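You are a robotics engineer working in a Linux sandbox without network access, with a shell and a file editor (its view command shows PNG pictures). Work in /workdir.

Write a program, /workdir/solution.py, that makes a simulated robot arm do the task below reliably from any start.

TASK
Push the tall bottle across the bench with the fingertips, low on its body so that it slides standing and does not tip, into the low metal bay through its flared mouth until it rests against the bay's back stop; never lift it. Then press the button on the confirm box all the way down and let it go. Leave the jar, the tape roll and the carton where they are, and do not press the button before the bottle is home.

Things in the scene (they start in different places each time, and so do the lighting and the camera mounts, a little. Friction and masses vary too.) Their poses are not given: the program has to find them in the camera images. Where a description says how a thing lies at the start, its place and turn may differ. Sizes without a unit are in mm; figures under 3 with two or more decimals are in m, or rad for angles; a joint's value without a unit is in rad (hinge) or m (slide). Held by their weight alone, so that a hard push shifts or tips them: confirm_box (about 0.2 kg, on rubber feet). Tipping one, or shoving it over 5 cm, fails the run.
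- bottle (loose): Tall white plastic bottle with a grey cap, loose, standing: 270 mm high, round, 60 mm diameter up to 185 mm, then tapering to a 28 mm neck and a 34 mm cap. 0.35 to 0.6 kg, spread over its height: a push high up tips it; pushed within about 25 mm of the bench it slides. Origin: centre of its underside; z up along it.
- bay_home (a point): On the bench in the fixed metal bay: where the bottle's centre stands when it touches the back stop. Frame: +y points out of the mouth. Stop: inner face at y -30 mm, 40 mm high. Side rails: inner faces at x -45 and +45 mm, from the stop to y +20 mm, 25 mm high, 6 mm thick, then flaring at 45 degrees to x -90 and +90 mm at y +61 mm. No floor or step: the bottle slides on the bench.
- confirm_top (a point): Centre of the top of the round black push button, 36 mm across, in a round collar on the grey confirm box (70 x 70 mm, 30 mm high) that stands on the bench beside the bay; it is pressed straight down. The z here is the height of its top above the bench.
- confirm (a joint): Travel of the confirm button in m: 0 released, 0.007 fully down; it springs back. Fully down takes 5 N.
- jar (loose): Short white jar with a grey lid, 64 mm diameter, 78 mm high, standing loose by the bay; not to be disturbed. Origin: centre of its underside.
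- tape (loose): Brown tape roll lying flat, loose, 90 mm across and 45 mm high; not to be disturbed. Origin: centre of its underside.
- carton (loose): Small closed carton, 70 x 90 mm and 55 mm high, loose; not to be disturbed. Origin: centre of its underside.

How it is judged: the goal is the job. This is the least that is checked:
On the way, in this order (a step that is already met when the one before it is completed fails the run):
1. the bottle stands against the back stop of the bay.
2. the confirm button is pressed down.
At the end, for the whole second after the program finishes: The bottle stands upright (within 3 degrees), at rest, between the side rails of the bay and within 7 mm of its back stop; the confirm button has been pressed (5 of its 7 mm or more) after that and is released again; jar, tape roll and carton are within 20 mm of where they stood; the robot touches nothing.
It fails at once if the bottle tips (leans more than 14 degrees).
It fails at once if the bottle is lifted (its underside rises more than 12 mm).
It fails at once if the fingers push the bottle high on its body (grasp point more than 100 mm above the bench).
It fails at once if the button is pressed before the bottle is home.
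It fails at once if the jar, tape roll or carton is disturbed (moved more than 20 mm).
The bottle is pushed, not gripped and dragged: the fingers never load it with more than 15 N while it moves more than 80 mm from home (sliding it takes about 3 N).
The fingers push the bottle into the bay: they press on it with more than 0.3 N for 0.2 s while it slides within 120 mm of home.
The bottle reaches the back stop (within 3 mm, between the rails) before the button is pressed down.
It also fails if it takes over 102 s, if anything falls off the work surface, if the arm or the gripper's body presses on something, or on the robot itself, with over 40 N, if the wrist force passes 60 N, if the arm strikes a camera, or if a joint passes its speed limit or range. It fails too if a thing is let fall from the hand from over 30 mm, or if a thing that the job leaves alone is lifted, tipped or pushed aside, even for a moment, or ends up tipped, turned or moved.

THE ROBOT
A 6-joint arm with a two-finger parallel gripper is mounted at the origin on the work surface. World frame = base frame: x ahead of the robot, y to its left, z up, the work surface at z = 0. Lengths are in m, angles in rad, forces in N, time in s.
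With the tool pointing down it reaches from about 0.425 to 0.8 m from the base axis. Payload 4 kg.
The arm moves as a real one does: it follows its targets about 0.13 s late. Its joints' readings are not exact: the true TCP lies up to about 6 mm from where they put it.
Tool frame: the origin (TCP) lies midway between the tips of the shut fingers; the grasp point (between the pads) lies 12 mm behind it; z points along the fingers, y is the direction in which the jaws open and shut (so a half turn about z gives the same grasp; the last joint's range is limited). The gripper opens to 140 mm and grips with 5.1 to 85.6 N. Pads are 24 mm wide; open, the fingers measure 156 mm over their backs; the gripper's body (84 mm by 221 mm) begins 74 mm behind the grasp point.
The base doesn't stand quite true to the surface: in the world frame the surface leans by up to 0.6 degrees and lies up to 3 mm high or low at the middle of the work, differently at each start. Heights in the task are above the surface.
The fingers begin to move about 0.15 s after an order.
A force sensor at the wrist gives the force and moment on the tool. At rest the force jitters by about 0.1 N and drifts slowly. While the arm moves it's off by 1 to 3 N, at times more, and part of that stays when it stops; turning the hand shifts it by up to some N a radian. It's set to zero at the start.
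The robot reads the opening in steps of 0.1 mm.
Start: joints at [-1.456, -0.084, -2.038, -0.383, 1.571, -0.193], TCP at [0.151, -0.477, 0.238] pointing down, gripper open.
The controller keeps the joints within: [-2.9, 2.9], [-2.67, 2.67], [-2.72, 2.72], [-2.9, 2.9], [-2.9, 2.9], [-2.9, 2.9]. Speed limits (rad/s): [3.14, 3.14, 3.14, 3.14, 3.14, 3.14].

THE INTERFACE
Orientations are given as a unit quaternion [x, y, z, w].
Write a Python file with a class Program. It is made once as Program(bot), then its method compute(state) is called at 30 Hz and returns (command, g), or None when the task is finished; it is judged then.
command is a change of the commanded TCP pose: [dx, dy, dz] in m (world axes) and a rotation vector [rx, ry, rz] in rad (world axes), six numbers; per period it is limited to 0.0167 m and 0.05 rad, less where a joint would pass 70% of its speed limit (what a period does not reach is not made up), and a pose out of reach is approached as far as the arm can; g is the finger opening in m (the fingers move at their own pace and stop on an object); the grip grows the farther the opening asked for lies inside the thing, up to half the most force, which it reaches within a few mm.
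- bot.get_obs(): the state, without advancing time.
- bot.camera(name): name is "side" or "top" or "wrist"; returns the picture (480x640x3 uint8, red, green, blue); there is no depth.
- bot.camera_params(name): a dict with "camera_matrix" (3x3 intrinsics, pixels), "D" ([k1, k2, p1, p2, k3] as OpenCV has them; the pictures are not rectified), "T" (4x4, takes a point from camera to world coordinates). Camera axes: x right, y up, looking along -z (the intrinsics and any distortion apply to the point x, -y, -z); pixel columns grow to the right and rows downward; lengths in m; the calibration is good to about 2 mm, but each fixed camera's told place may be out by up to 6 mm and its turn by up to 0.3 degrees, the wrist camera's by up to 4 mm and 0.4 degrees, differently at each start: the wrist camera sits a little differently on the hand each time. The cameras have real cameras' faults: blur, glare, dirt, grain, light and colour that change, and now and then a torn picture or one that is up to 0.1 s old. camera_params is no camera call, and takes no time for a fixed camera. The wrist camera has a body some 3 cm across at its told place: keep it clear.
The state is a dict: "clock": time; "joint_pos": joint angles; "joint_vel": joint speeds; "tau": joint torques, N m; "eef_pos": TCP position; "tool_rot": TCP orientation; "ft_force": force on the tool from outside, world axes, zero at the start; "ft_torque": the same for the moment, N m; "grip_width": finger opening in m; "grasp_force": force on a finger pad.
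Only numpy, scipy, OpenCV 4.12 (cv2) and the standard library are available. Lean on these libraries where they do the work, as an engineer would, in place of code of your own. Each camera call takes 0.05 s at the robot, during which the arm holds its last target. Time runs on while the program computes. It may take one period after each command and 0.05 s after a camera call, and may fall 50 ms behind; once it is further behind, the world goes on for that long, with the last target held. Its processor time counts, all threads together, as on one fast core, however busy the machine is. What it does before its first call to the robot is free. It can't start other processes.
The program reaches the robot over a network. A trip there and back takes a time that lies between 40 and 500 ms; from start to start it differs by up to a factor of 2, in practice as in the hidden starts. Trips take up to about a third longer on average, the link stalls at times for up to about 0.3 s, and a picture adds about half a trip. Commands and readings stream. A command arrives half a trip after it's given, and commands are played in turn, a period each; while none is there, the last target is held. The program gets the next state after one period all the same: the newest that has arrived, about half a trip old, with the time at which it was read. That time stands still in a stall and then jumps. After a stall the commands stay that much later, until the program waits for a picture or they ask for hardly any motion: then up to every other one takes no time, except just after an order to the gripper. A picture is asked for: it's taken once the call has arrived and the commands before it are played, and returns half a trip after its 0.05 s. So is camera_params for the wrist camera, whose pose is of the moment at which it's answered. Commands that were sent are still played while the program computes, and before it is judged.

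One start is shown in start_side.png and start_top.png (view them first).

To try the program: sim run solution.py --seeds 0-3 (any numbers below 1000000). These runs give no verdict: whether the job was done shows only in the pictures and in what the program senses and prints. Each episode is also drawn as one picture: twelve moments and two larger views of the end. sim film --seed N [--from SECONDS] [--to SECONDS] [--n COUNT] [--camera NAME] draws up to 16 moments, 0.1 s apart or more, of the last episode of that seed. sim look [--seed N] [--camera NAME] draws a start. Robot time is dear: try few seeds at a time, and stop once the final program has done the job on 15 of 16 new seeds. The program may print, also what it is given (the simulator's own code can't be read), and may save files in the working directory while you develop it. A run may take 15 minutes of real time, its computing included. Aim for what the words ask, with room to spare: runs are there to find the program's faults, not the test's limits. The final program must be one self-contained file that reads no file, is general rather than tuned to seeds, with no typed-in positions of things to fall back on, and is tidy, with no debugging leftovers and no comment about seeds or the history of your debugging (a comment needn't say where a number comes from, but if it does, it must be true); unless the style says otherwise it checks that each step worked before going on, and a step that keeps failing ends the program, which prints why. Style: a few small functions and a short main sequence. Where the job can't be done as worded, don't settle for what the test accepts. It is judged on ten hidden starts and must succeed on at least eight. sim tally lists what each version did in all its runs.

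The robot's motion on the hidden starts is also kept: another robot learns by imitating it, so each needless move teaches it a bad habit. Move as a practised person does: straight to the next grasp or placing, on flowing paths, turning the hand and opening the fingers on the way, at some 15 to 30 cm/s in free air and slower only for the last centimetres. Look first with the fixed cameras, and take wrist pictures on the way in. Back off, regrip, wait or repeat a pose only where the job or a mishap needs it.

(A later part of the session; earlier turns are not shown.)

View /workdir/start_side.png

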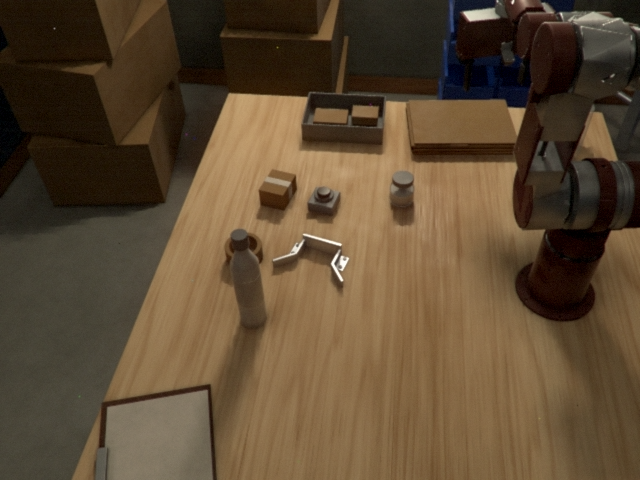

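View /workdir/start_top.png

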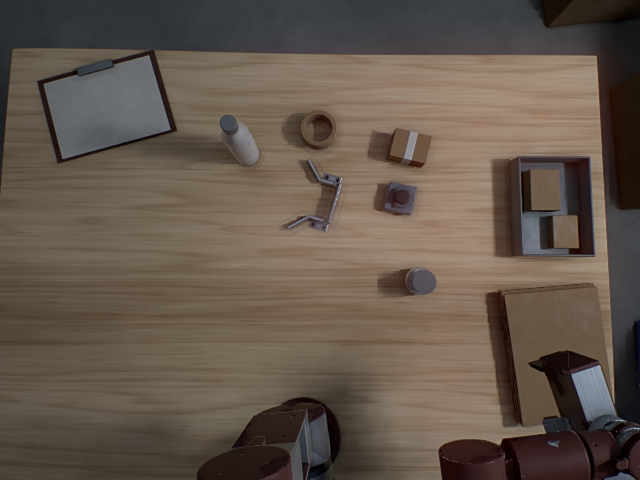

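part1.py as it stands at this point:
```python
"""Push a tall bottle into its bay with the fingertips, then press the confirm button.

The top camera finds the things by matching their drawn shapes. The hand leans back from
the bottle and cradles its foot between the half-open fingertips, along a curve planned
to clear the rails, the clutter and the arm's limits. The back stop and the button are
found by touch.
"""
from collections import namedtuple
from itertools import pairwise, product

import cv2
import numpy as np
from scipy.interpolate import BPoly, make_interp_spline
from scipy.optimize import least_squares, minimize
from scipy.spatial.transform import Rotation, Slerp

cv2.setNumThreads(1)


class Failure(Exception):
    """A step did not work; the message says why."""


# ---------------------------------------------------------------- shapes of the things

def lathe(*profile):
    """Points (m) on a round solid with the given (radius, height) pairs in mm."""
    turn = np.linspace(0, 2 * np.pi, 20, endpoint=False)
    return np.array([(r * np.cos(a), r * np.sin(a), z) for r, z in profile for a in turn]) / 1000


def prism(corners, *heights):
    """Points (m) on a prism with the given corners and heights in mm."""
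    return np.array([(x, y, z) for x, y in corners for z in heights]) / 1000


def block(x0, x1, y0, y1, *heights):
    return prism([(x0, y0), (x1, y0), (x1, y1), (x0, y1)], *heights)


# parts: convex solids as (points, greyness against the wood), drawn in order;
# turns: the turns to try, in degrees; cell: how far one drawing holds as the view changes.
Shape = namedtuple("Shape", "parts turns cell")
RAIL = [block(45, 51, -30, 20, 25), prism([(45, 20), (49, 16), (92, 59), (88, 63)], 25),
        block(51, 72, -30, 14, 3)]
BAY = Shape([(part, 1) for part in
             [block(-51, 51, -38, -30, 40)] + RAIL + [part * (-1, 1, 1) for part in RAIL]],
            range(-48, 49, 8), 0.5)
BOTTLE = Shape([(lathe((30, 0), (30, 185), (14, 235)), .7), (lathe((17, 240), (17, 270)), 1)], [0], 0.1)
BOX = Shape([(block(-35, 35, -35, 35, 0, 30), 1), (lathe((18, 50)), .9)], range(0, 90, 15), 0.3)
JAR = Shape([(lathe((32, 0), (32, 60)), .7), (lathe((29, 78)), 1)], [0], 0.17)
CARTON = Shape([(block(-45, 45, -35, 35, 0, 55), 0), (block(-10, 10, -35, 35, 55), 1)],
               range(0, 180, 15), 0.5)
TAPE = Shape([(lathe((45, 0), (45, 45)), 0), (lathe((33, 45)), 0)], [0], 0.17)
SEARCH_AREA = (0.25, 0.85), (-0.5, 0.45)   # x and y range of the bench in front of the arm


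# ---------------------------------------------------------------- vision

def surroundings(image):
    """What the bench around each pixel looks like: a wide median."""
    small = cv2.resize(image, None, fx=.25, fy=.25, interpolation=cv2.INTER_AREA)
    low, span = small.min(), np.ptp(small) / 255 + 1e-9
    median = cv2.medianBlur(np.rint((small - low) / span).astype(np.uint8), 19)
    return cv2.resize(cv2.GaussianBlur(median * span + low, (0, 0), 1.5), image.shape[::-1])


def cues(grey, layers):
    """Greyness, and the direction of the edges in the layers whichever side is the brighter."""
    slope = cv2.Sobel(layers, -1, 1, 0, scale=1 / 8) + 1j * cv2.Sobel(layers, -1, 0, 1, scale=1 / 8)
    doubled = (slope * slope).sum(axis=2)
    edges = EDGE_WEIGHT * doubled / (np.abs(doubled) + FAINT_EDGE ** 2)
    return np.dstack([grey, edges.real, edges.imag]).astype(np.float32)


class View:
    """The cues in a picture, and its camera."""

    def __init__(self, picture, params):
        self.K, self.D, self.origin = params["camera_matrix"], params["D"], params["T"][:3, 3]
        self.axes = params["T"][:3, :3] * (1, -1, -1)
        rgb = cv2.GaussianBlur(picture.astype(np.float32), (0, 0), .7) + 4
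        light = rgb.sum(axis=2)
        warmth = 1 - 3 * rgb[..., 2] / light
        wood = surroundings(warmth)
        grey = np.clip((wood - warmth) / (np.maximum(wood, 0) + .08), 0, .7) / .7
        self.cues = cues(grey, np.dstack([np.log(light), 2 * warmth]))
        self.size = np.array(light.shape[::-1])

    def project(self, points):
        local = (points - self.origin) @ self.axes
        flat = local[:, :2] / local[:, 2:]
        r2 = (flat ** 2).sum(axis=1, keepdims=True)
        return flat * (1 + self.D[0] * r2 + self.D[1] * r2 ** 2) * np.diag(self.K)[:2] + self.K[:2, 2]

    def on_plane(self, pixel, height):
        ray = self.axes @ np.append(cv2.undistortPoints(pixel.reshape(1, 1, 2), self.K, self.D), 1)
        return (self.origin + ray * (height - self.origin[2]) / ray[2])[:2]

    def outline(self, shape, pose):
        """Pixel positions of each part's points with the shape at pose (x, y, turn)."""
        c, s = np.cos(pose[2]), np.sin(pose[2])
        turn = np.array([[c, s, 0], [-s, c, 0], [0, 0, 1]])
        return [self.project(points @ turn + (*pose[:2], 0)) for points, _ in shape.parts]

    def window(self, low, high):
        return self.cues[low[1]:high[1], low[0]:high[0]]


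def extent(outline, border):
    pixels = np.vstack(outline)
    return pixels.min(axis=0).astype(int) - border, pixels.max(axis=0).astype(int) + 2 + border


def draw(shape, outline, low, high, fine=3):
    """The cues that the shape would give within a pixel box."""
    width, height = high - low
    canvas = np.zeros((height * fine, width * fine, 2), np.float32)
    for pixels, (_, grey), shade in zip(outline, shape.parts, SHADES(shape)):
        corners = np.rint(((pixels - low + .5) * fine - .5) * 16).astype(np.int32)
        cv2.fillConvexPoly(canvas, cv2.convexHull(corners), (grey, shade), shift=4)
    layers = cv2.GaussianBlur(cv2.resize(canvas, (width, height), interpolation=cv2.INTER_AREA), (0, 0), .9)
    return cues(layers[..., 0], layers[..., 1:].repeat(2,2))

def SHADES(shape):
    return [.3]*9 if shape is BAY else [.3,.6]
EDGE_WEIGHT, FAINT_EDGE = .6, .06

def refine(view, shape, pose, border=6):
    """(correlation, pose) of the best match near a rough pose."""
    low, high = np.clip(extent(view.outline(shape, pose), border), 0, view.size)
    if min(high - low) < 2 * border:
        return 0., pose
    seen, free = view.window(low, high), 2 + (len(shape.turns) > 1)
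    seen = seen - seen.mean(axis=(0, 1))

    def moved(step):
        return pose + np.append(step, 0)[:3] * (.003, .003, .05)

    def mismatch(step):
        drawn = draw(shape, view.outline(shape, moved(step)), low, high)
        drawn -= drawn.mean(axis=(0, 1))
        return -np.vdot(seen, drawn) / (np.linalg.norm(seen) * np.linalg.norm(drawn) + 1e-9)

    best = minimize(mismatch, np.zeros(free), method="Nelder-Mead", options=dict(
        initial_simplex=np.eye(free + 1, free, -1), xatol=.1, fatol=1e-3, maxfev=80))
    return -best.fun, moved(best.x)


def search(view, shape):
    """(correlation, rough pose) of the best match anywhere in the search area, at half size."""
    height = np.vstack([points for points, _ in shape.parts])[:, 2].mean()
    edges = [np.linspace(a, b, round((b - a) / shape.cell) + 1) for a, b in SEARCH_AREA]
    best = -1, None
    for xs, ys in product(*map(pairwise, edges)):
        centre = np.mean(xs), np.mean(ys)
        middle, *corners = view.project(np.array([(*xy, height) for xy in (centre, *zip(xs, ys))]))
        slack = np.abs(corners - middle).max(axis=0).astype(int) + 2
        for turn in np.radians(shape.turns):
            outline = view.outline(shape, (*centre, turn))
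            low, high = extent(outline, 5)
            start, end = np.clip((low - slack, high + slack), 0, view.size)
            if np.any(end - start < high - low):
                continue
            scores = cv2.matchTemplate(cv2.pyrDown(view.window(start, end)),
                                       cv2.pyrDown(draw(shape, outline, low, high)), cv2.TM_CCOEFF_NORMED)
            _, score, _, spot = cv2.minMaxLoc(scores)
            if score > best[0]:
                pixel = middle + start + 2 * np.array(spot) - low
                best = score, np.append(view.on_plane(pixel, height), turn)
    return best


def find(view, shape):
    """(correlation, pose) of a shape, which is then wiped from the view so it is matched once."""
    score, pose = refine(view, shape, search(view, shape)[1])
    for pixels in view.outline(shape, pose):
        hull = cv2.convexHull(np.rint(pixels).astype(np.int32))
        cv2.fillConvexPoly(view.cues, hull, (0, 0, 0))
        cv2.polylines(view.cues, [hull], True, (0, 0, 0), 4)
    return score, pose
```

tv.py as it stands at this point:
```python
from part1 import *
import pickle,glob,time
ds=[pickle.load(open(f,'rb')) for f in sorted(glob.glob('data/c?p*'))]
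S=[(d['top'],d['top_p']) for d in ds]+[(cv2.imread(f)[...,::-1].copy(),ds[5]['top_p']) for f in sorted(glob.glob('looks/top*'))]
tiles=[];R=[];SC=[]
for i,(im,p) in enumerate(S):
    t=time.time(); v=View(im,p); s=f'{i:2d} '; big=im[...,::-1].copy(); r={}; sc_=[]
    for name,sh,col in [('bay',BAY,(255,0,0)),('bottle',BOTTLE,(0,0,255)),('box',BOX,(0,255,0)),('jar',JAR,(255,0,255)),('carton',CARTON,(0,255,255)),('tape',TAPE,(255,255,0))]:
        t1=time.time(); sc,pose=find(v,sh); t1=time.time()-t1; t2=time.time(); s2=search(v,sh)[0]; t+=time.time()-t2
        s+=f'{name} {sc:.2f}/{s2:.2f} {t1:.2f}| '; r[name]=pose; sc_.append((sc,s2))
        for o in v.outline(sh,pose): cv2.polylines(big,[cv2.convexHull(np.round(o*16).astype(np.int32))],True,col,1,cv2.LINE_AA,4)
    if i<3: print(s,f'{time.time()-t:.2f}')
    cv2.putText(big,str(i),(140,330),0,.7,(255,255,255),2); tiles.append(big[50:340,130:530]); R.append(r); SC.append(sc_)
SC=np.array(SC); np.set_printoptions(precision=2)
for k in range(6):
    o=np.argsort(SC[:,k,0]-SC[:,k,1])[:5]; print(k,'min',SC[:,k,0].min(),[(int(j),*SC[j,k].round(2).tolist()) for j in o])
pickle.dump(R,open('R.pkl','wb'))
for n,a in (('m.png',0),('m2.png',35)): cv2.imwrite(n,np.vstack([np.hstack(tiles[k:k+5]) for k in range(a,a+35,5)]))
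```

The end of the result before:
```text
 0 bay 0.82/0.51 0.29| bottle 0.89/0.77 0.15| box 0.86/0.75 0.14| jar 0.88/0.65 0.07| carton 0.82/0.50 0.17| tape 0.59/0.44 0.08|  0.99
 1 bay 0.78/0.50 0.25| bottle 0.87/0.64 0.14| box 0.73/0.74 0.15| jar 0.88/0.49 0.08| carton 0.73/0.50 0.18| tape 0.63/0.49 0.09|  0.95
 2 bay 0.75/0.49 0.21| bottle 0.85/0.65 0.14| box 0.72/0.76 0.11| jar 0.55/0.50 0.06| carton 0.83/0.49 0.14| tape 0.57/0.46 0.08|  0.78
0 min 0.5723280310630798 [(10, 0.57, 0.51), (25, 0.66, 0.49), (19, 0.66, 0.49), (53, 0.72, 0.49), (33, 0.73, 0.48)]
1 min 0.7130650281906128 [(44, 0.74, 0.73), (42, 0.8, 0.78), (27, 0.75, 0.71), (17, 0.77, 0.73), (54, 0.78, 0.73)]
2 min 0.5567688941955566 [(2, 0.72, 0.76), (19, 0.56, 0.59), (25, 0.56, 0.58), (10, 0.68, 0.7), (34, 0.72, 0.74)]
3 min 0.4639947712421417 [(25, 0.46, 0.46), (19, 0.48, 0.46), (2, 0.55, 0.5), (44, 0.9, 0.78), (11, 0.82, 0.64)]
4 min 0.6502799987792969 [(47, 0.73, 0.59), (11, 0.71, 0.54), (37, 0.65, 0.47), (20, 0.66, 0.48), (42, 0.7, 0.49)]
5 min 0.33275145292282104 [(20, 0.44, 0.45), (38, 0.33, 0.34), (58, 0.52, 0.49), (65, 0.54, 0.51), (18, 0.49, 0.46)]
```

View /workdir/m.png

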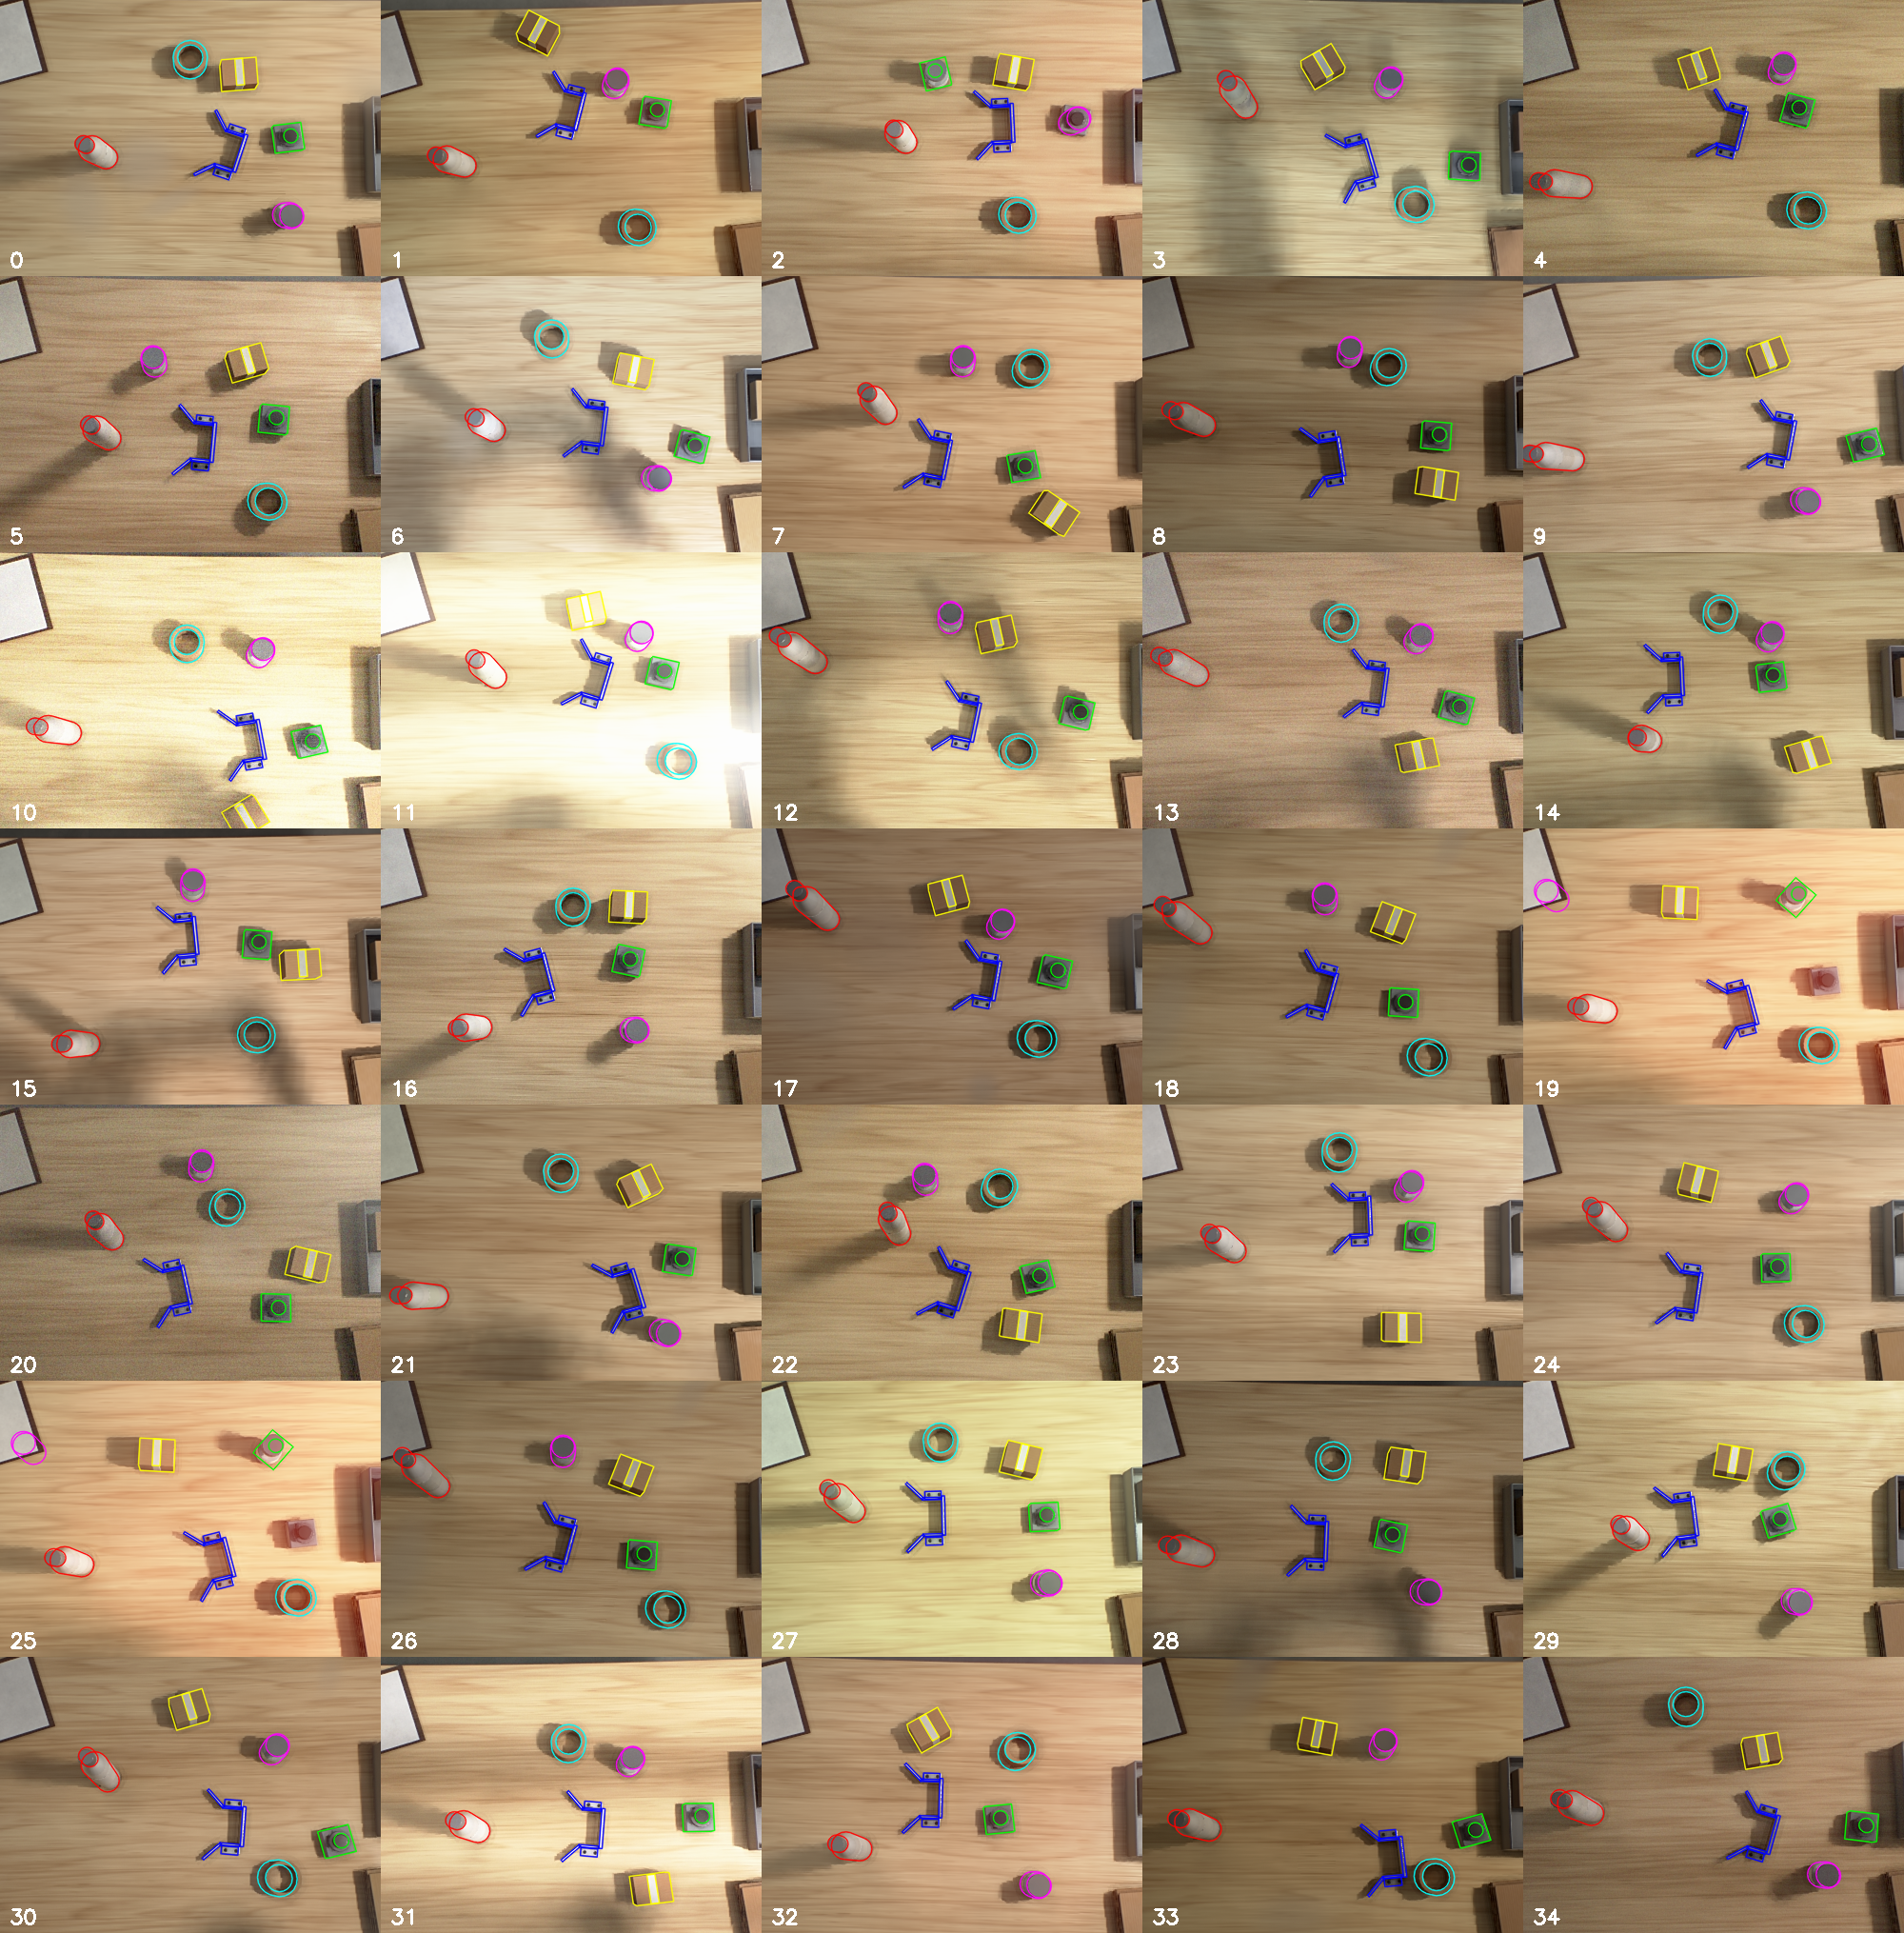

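```bash
cd /workdir; python3 - <<'E'
s=open('part1.py').read()
s=s[:s.index("def find(view")]+'''def find_all(view, shapes):
    """{name: (correlation, pose)}. The best match is settled first and wiped from the view,
    so that no two shapes claim the same thing."""
    def find(name):
        return refine(view, shapes[name], search(view, shapes[name])[1])

    found, pending = {}, {name: find(name) for name in shapes}
    while pending:
        best = max(pending, key=lambda name: pending[name][0])
        _, pose = found[best] = pending.pop(best)
        for pixels in view.outline(shapes[best], pose):
            hull = cv2.convexHull(np.rint(pixels).astype(np.int32))
            cv2.fillConvexPoly(view.cues, hull, (0, 0, 0))
            cv2.polylines(view.cues, [hull], True, (0, 0, 0), 4)
        for name, (_, other) in pending.items():
            if np.linalg.norm(other[:2] - pose[:2]) < .065:
                pending[name] = find(name)
    return found
'''
open('part1.py','w').write(s)
E
cat > tv.py <<'E'
import part1,sys
from part1 import *
import pickle,glob,time
part1.EDGE_WEIGHT,part1.FAINT_EDGE=float(sys.argv[1]),float(sys.argv[2])
ds=[pickle.load(open(f,'rb')) for f in sorted(glob.glob('data/c?p*'))]
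S=[(d['top'],d['top_p']) for d in ds]+[(cv2.imread(f)[...,::-1].copy(),ds[5]['top_p']) for f in sorted(glob.glob('looks/top*'))]
tiles=[];R=[];SC=[]
SH=dict(bay=BAY,bottle=BOTTLE,box=BOX,jar=JAR,carton=CARTON,tape=TAPE); COL=[(255,0,0),(0,0,255),(0,255,0),(255,0,255),(0,255,255),(255,255,0)]
for i,(im,p) in enumerate(S):
    v=View(im,p); big=im[...,::-1].copy(); f=find_all(v,SH); sc_=[]
    for (name,sh),col in zip(SH.items(),COL):
        sc,pose=f[name]; s2=refine(v,sh,search(v,sh)[1])[0]; sc_.append((sc,s2))
        for o in v.outline(sh,pose): cv2.polylines(big,[cv2.convexHull(np.round(o*16).astype(np.int32))],True,col,1,cv2.LINE_AA,4)
    cv2.putText(big,str(i),(140,330),0,.7,(255,255,255),2); tiles.append(big[50:340,130:530]); R.append({k:x[1] for k,x in f.items()}); SC.append(sc_)
SC=np.array(SC); print(sys.argv)
for k in range(6):
    o=np.argsort(SC[:,k,0]-SC[:,k,1])[:5]; print(list(SH)[k],'min',SC[:,k,0].min().round(2),'max2nd',SC[:,k,1].max().round(2),[(int(j),*SC[j,k].round(2).tolist()) for j in o])
if len(sys.argv)>3:
  pickle.dump(R,open('R.pkl','wb'))
  for n,a in (('m.png',0),('m2.png',35)): cv2.imwrite(n,np.vstack([np.hstack(tiles[k:k+5]) for k in range(a,a+35,5)]))
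E
export OPENBLAS_NUM_THREADS=1; (python3 tv.py .6 .06 > o1 & python3 tv.py 1 .06 w > o2 & python3 tv.py 1 .09 >o3 & python3 tv.py 1.5 .06 > o4; wait); cat o1 o2 o3 o4
```

View /workdir/m2.png

```text
['tv.py', '.6', '.06']
bay min 0.57 max2nd 0.47 [(10, 0.57, 0.44), (53, 0.72, 0.45), (11, 0.71, 0.42), (33, 0.73, 0.43), (2, 0.75, 0.44)]
bottle min 0.71 max2nd 0.63 [(44, 0.74, 0.63), (17, 0.77, 0.56), (11, 0.84, 0.59), (37, 0.81, 0.48), (31, 0.87, 0.54)]
box min 0.56 max2nd 0.67 [(10, 0.68, 0.59), (2, 0.71, 0.6), (19, 0.57, 0.45), (25, 0.56, 0.44), (1, 0.73, 0.59)]
jar min 0.74 max2nd 0.7 [(44, 0.9, 0.7), (11, 0.81, 0.56), (17, 0.91, 0.63), (0, 0.88, 0.58), (31, 0.89, 0.57)]
carton min 0.63 max2nd 0.54 [(11, 0.71, 0.54), (42, 0.63, 0.45), (61, 0.66, 0.46), (37, 0.65, 0.43), (20, 0.66, 0.44)]
tape min 0.32 max2nd 0.46 [(38, 0.32, 0.33), (20, 0.44, 0.36), (18, 0.49, 0.4), (26, 0.5, 0.4), (44, 0.5, 0.41)]
['tv.py', '1', '.06', 'w']
bay min 0.54 max2nd 0.38 [(10, 0.54, 0.35), (19, 0.63, 0.36), (53, 0.66, 0.37), (33, 0.64, 0.34), (55, 0.68, 0.38)]
bottle min 0.61 max2nd 0.5 [(44, 0.64, 0.4), (11, 0.78, 0.5), (48, 0.62, 0.32), (31, 0.81, 0.49), (17, 0.71, 0.37)]
box min 0.48 max2nd 0.53 [(19, 0.48, 0.48), (25, 0.48, 0.47), (10, 0.61, 0.5), (2, 0.65, 0.51), (34, 0.64, 0.49)]
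jar min 0.69 max2nd 0.5 [(11, 0.74, 0.47), (19, 0.7, 0.39), (31, 0.83, 0.49), (44, 0.84, 0.5), (40, 0.78, 0.43)]
carton min 0.57 max2nd 0.45 [(37, 0.57, 0.38), (11, 0.64, 0.45), (20, 0.59, 0.39), (42, 0.57, 0.34), (47, 0.67, 0.44)]
tape min 0.45 max2nd 0.47 [(20, 0.46, 0.37), (18, 0.49, 0.4), (26, 0.5, 0.4), (44, 0.5, 0.41), (58, 0.52, 0.42)]
['tv.py', '1', '.09']
bay min 0.56 max2nd 0.4 [(10, 0.56, 0.38), (53, 0.69, 0.39), (33, 0.67, 0.37), (2, 0.7, 0.39), (11, 0.69, 0.37)]
bottle min 0.67 max2nd 0.6 [(44, 0.68, 0.6), (17, 0.75, 0.53), (11, 0.82, 0.55), (31, 0.85, 0.55), (32, 0.83, 0.52)]
box min 0.5 max2nd 0.66 [(19, 0.5, 0.45), (25, 0.5, 0.44), (10, 0.65, 0.53), (2, 0.66, 0.53), (6, 0.79, 0.66)]
jar min 0.71 max2nd 0.65 [(44, 0.87, 0.65), (11, 0.76, 0.52), (17, 0.87, 0.59), (40, 0.8, 0.51), (0, 0.84, 0.55)]
carton min 0.6 max2nd 0.48 [(11, 0.67, 0.48), (47, 0.7, 0.48), (1, 0.67, 0.41), (36, 0.66, 0.38), (38, 0.76, 0.47)]
tape min 0.35 max2nd 0.46 [(38, 0.35, 0.32), (58, 0.51, 0.44), (26, 0.49, 0.42), (18, 0.48, 0.41), (20, 0.44, 0.36)]
['tv.py', '1.5', '.06']
bay min 0.54 max2nd 0.32 [(10, 0.54, 0.3), (33, 0.59, 0.3), (25, 0.6, 0.31), (53, 0.62, 0.32), (64, 0.6, 0.29)]
bottle min 0.54 max2nd 0.42 [(44, 0.56, 0.25), (58, 0.59, 0.28), (11, 0.73, 0.41), (35, 0.61, 0.29), (48, 0.54, 0.21)]
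box min 0.5 max2nd 0.45 [(25, 0.5, 0.42), (19, 0.51, 0.42), (10, 0.57, 0.43), (41, 0.59, 0.43), (34, 0.59, 0.43)]
jar min 0.66 max2nd 0.42 [(11, 0.68, 0.38), (66, 0.66, 0.35), (54, 0.69, 0.37), (37, 0.71, 0.37), (20, 0.71, 0.37)]
carton min 0.37 max2nd 0.44 [(1, 0.37, 0.39), (65, 0.48, 0.41), (37, 0.53, 0.44), (20, 0.55, 0.44), (56, 0.53, 0.34)]
tape min 0.46 max2nd 0.47 [(20, 0.46, 0.37), (18, 0.49, 0.4), (26, 0.5, 0.41), (44, 0.5, 0.41), (58, 0.52, 0.43)]
```

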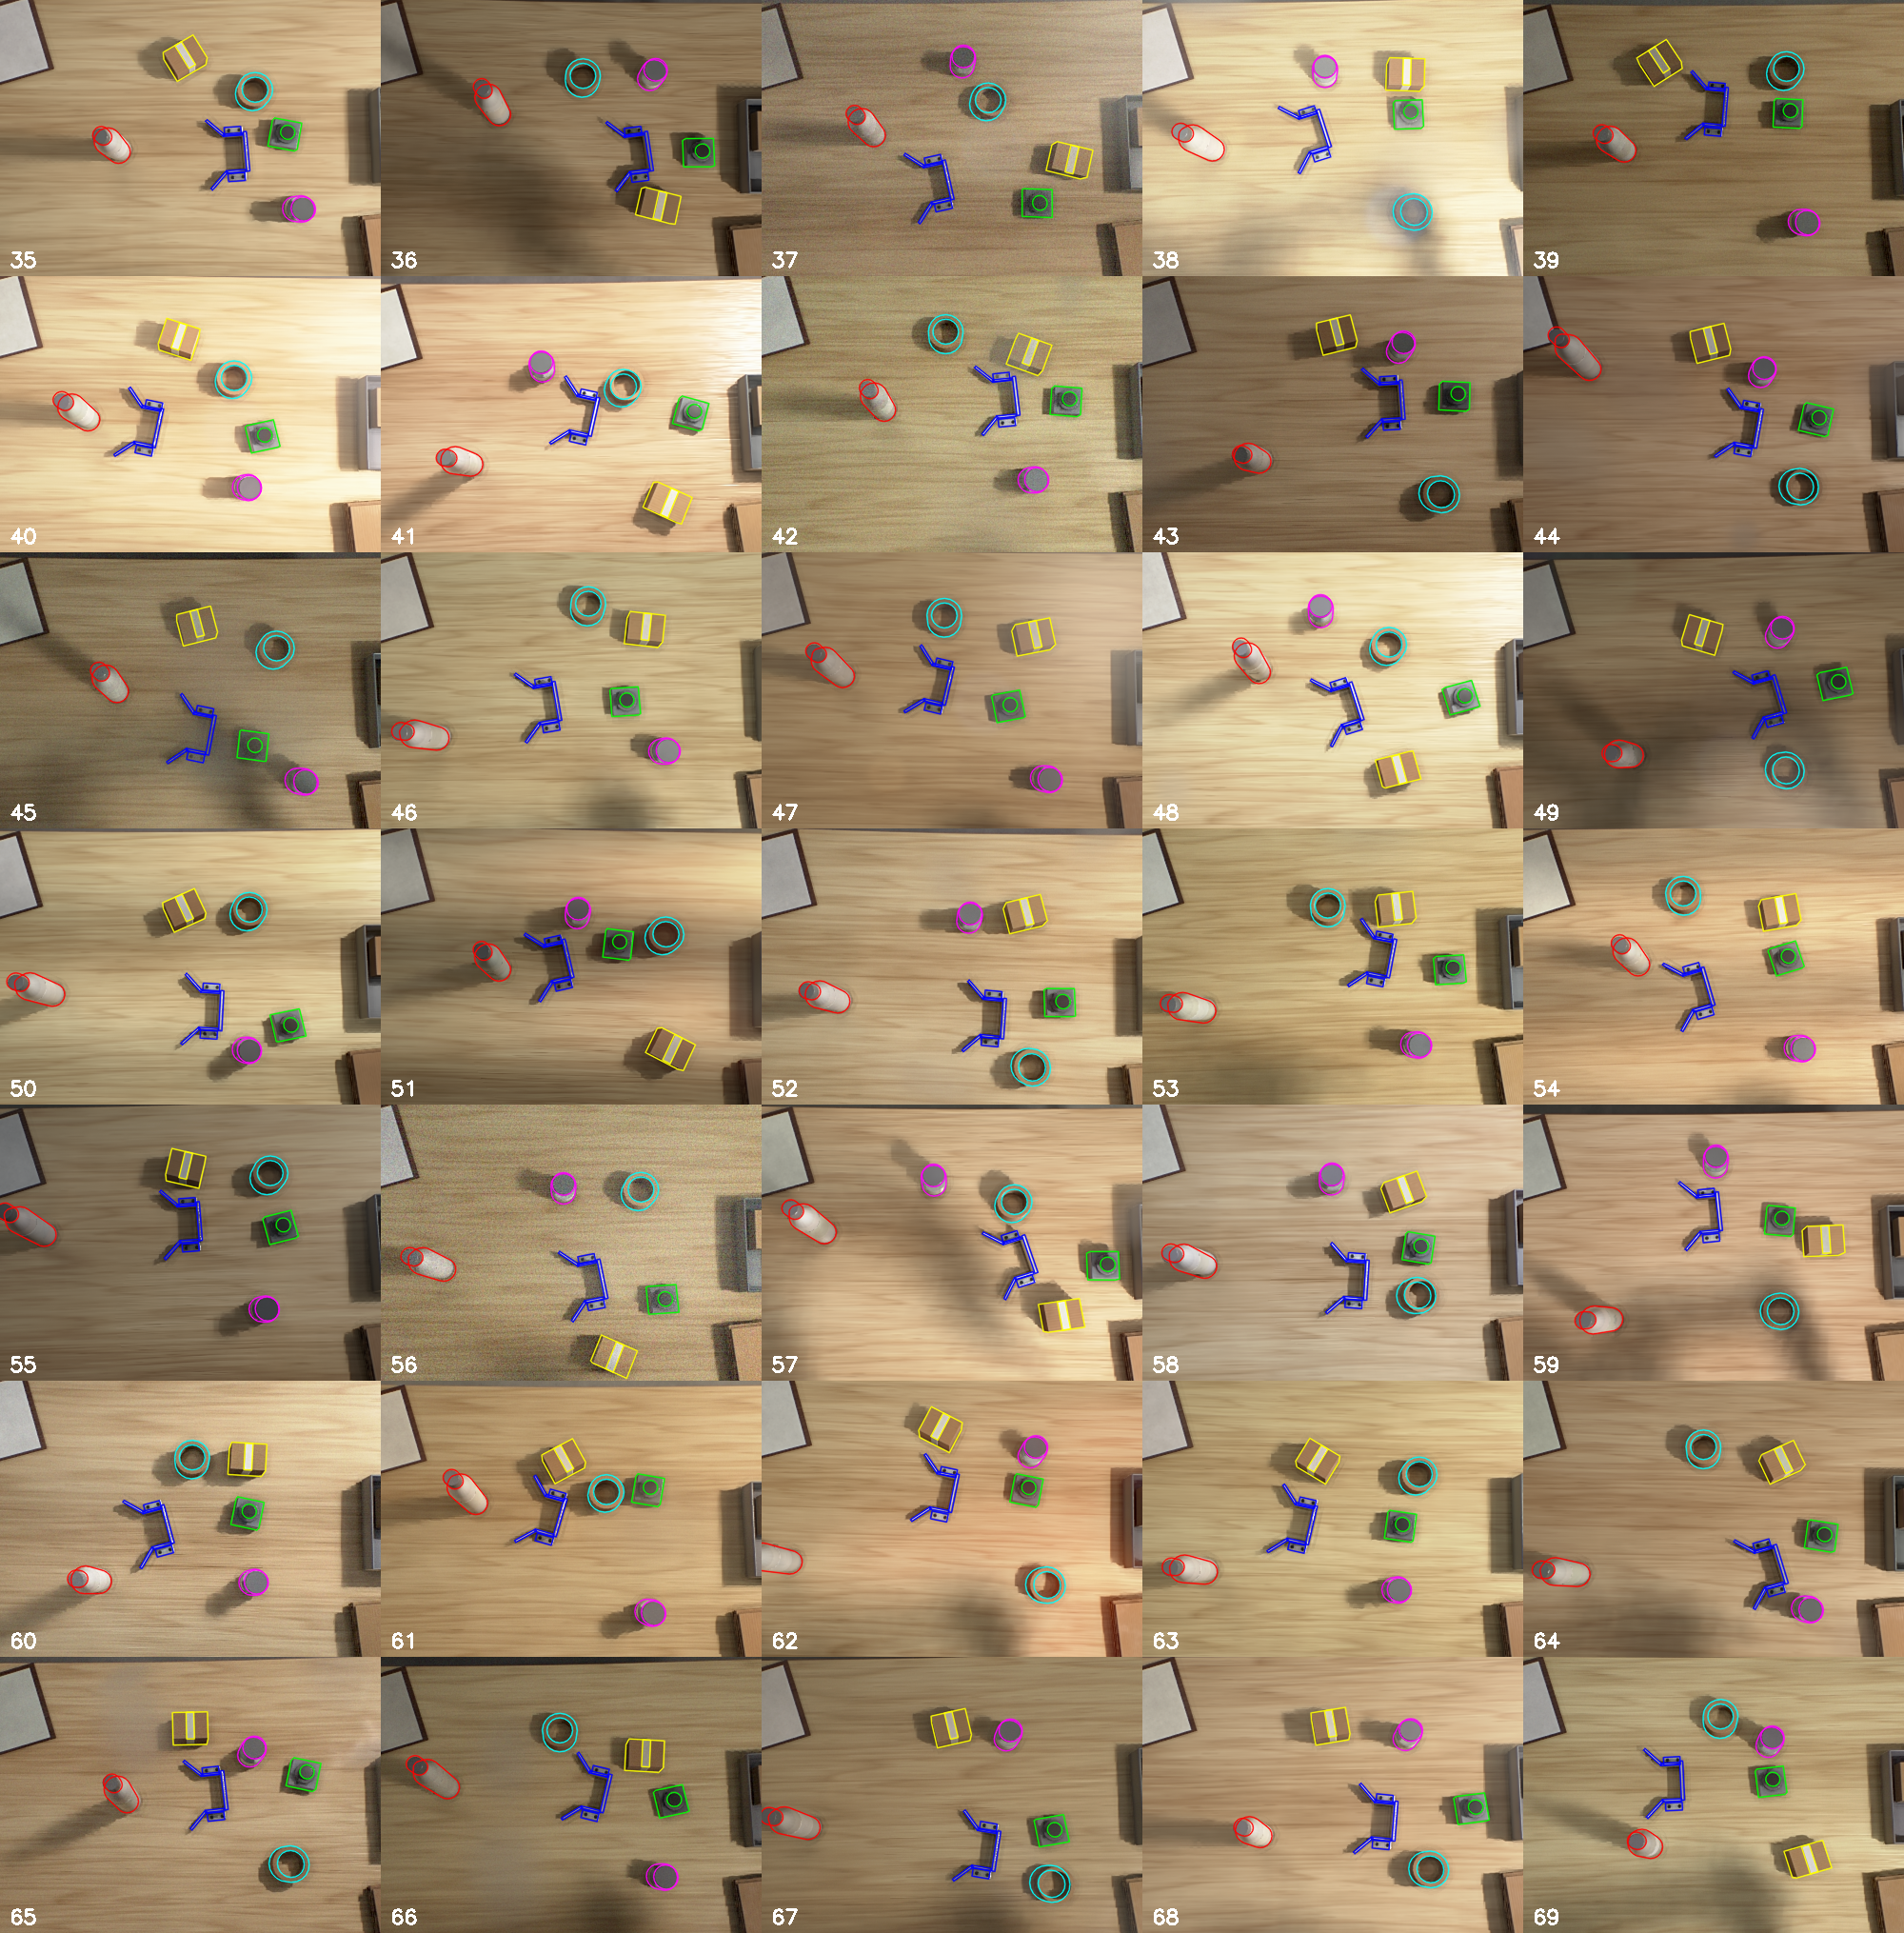

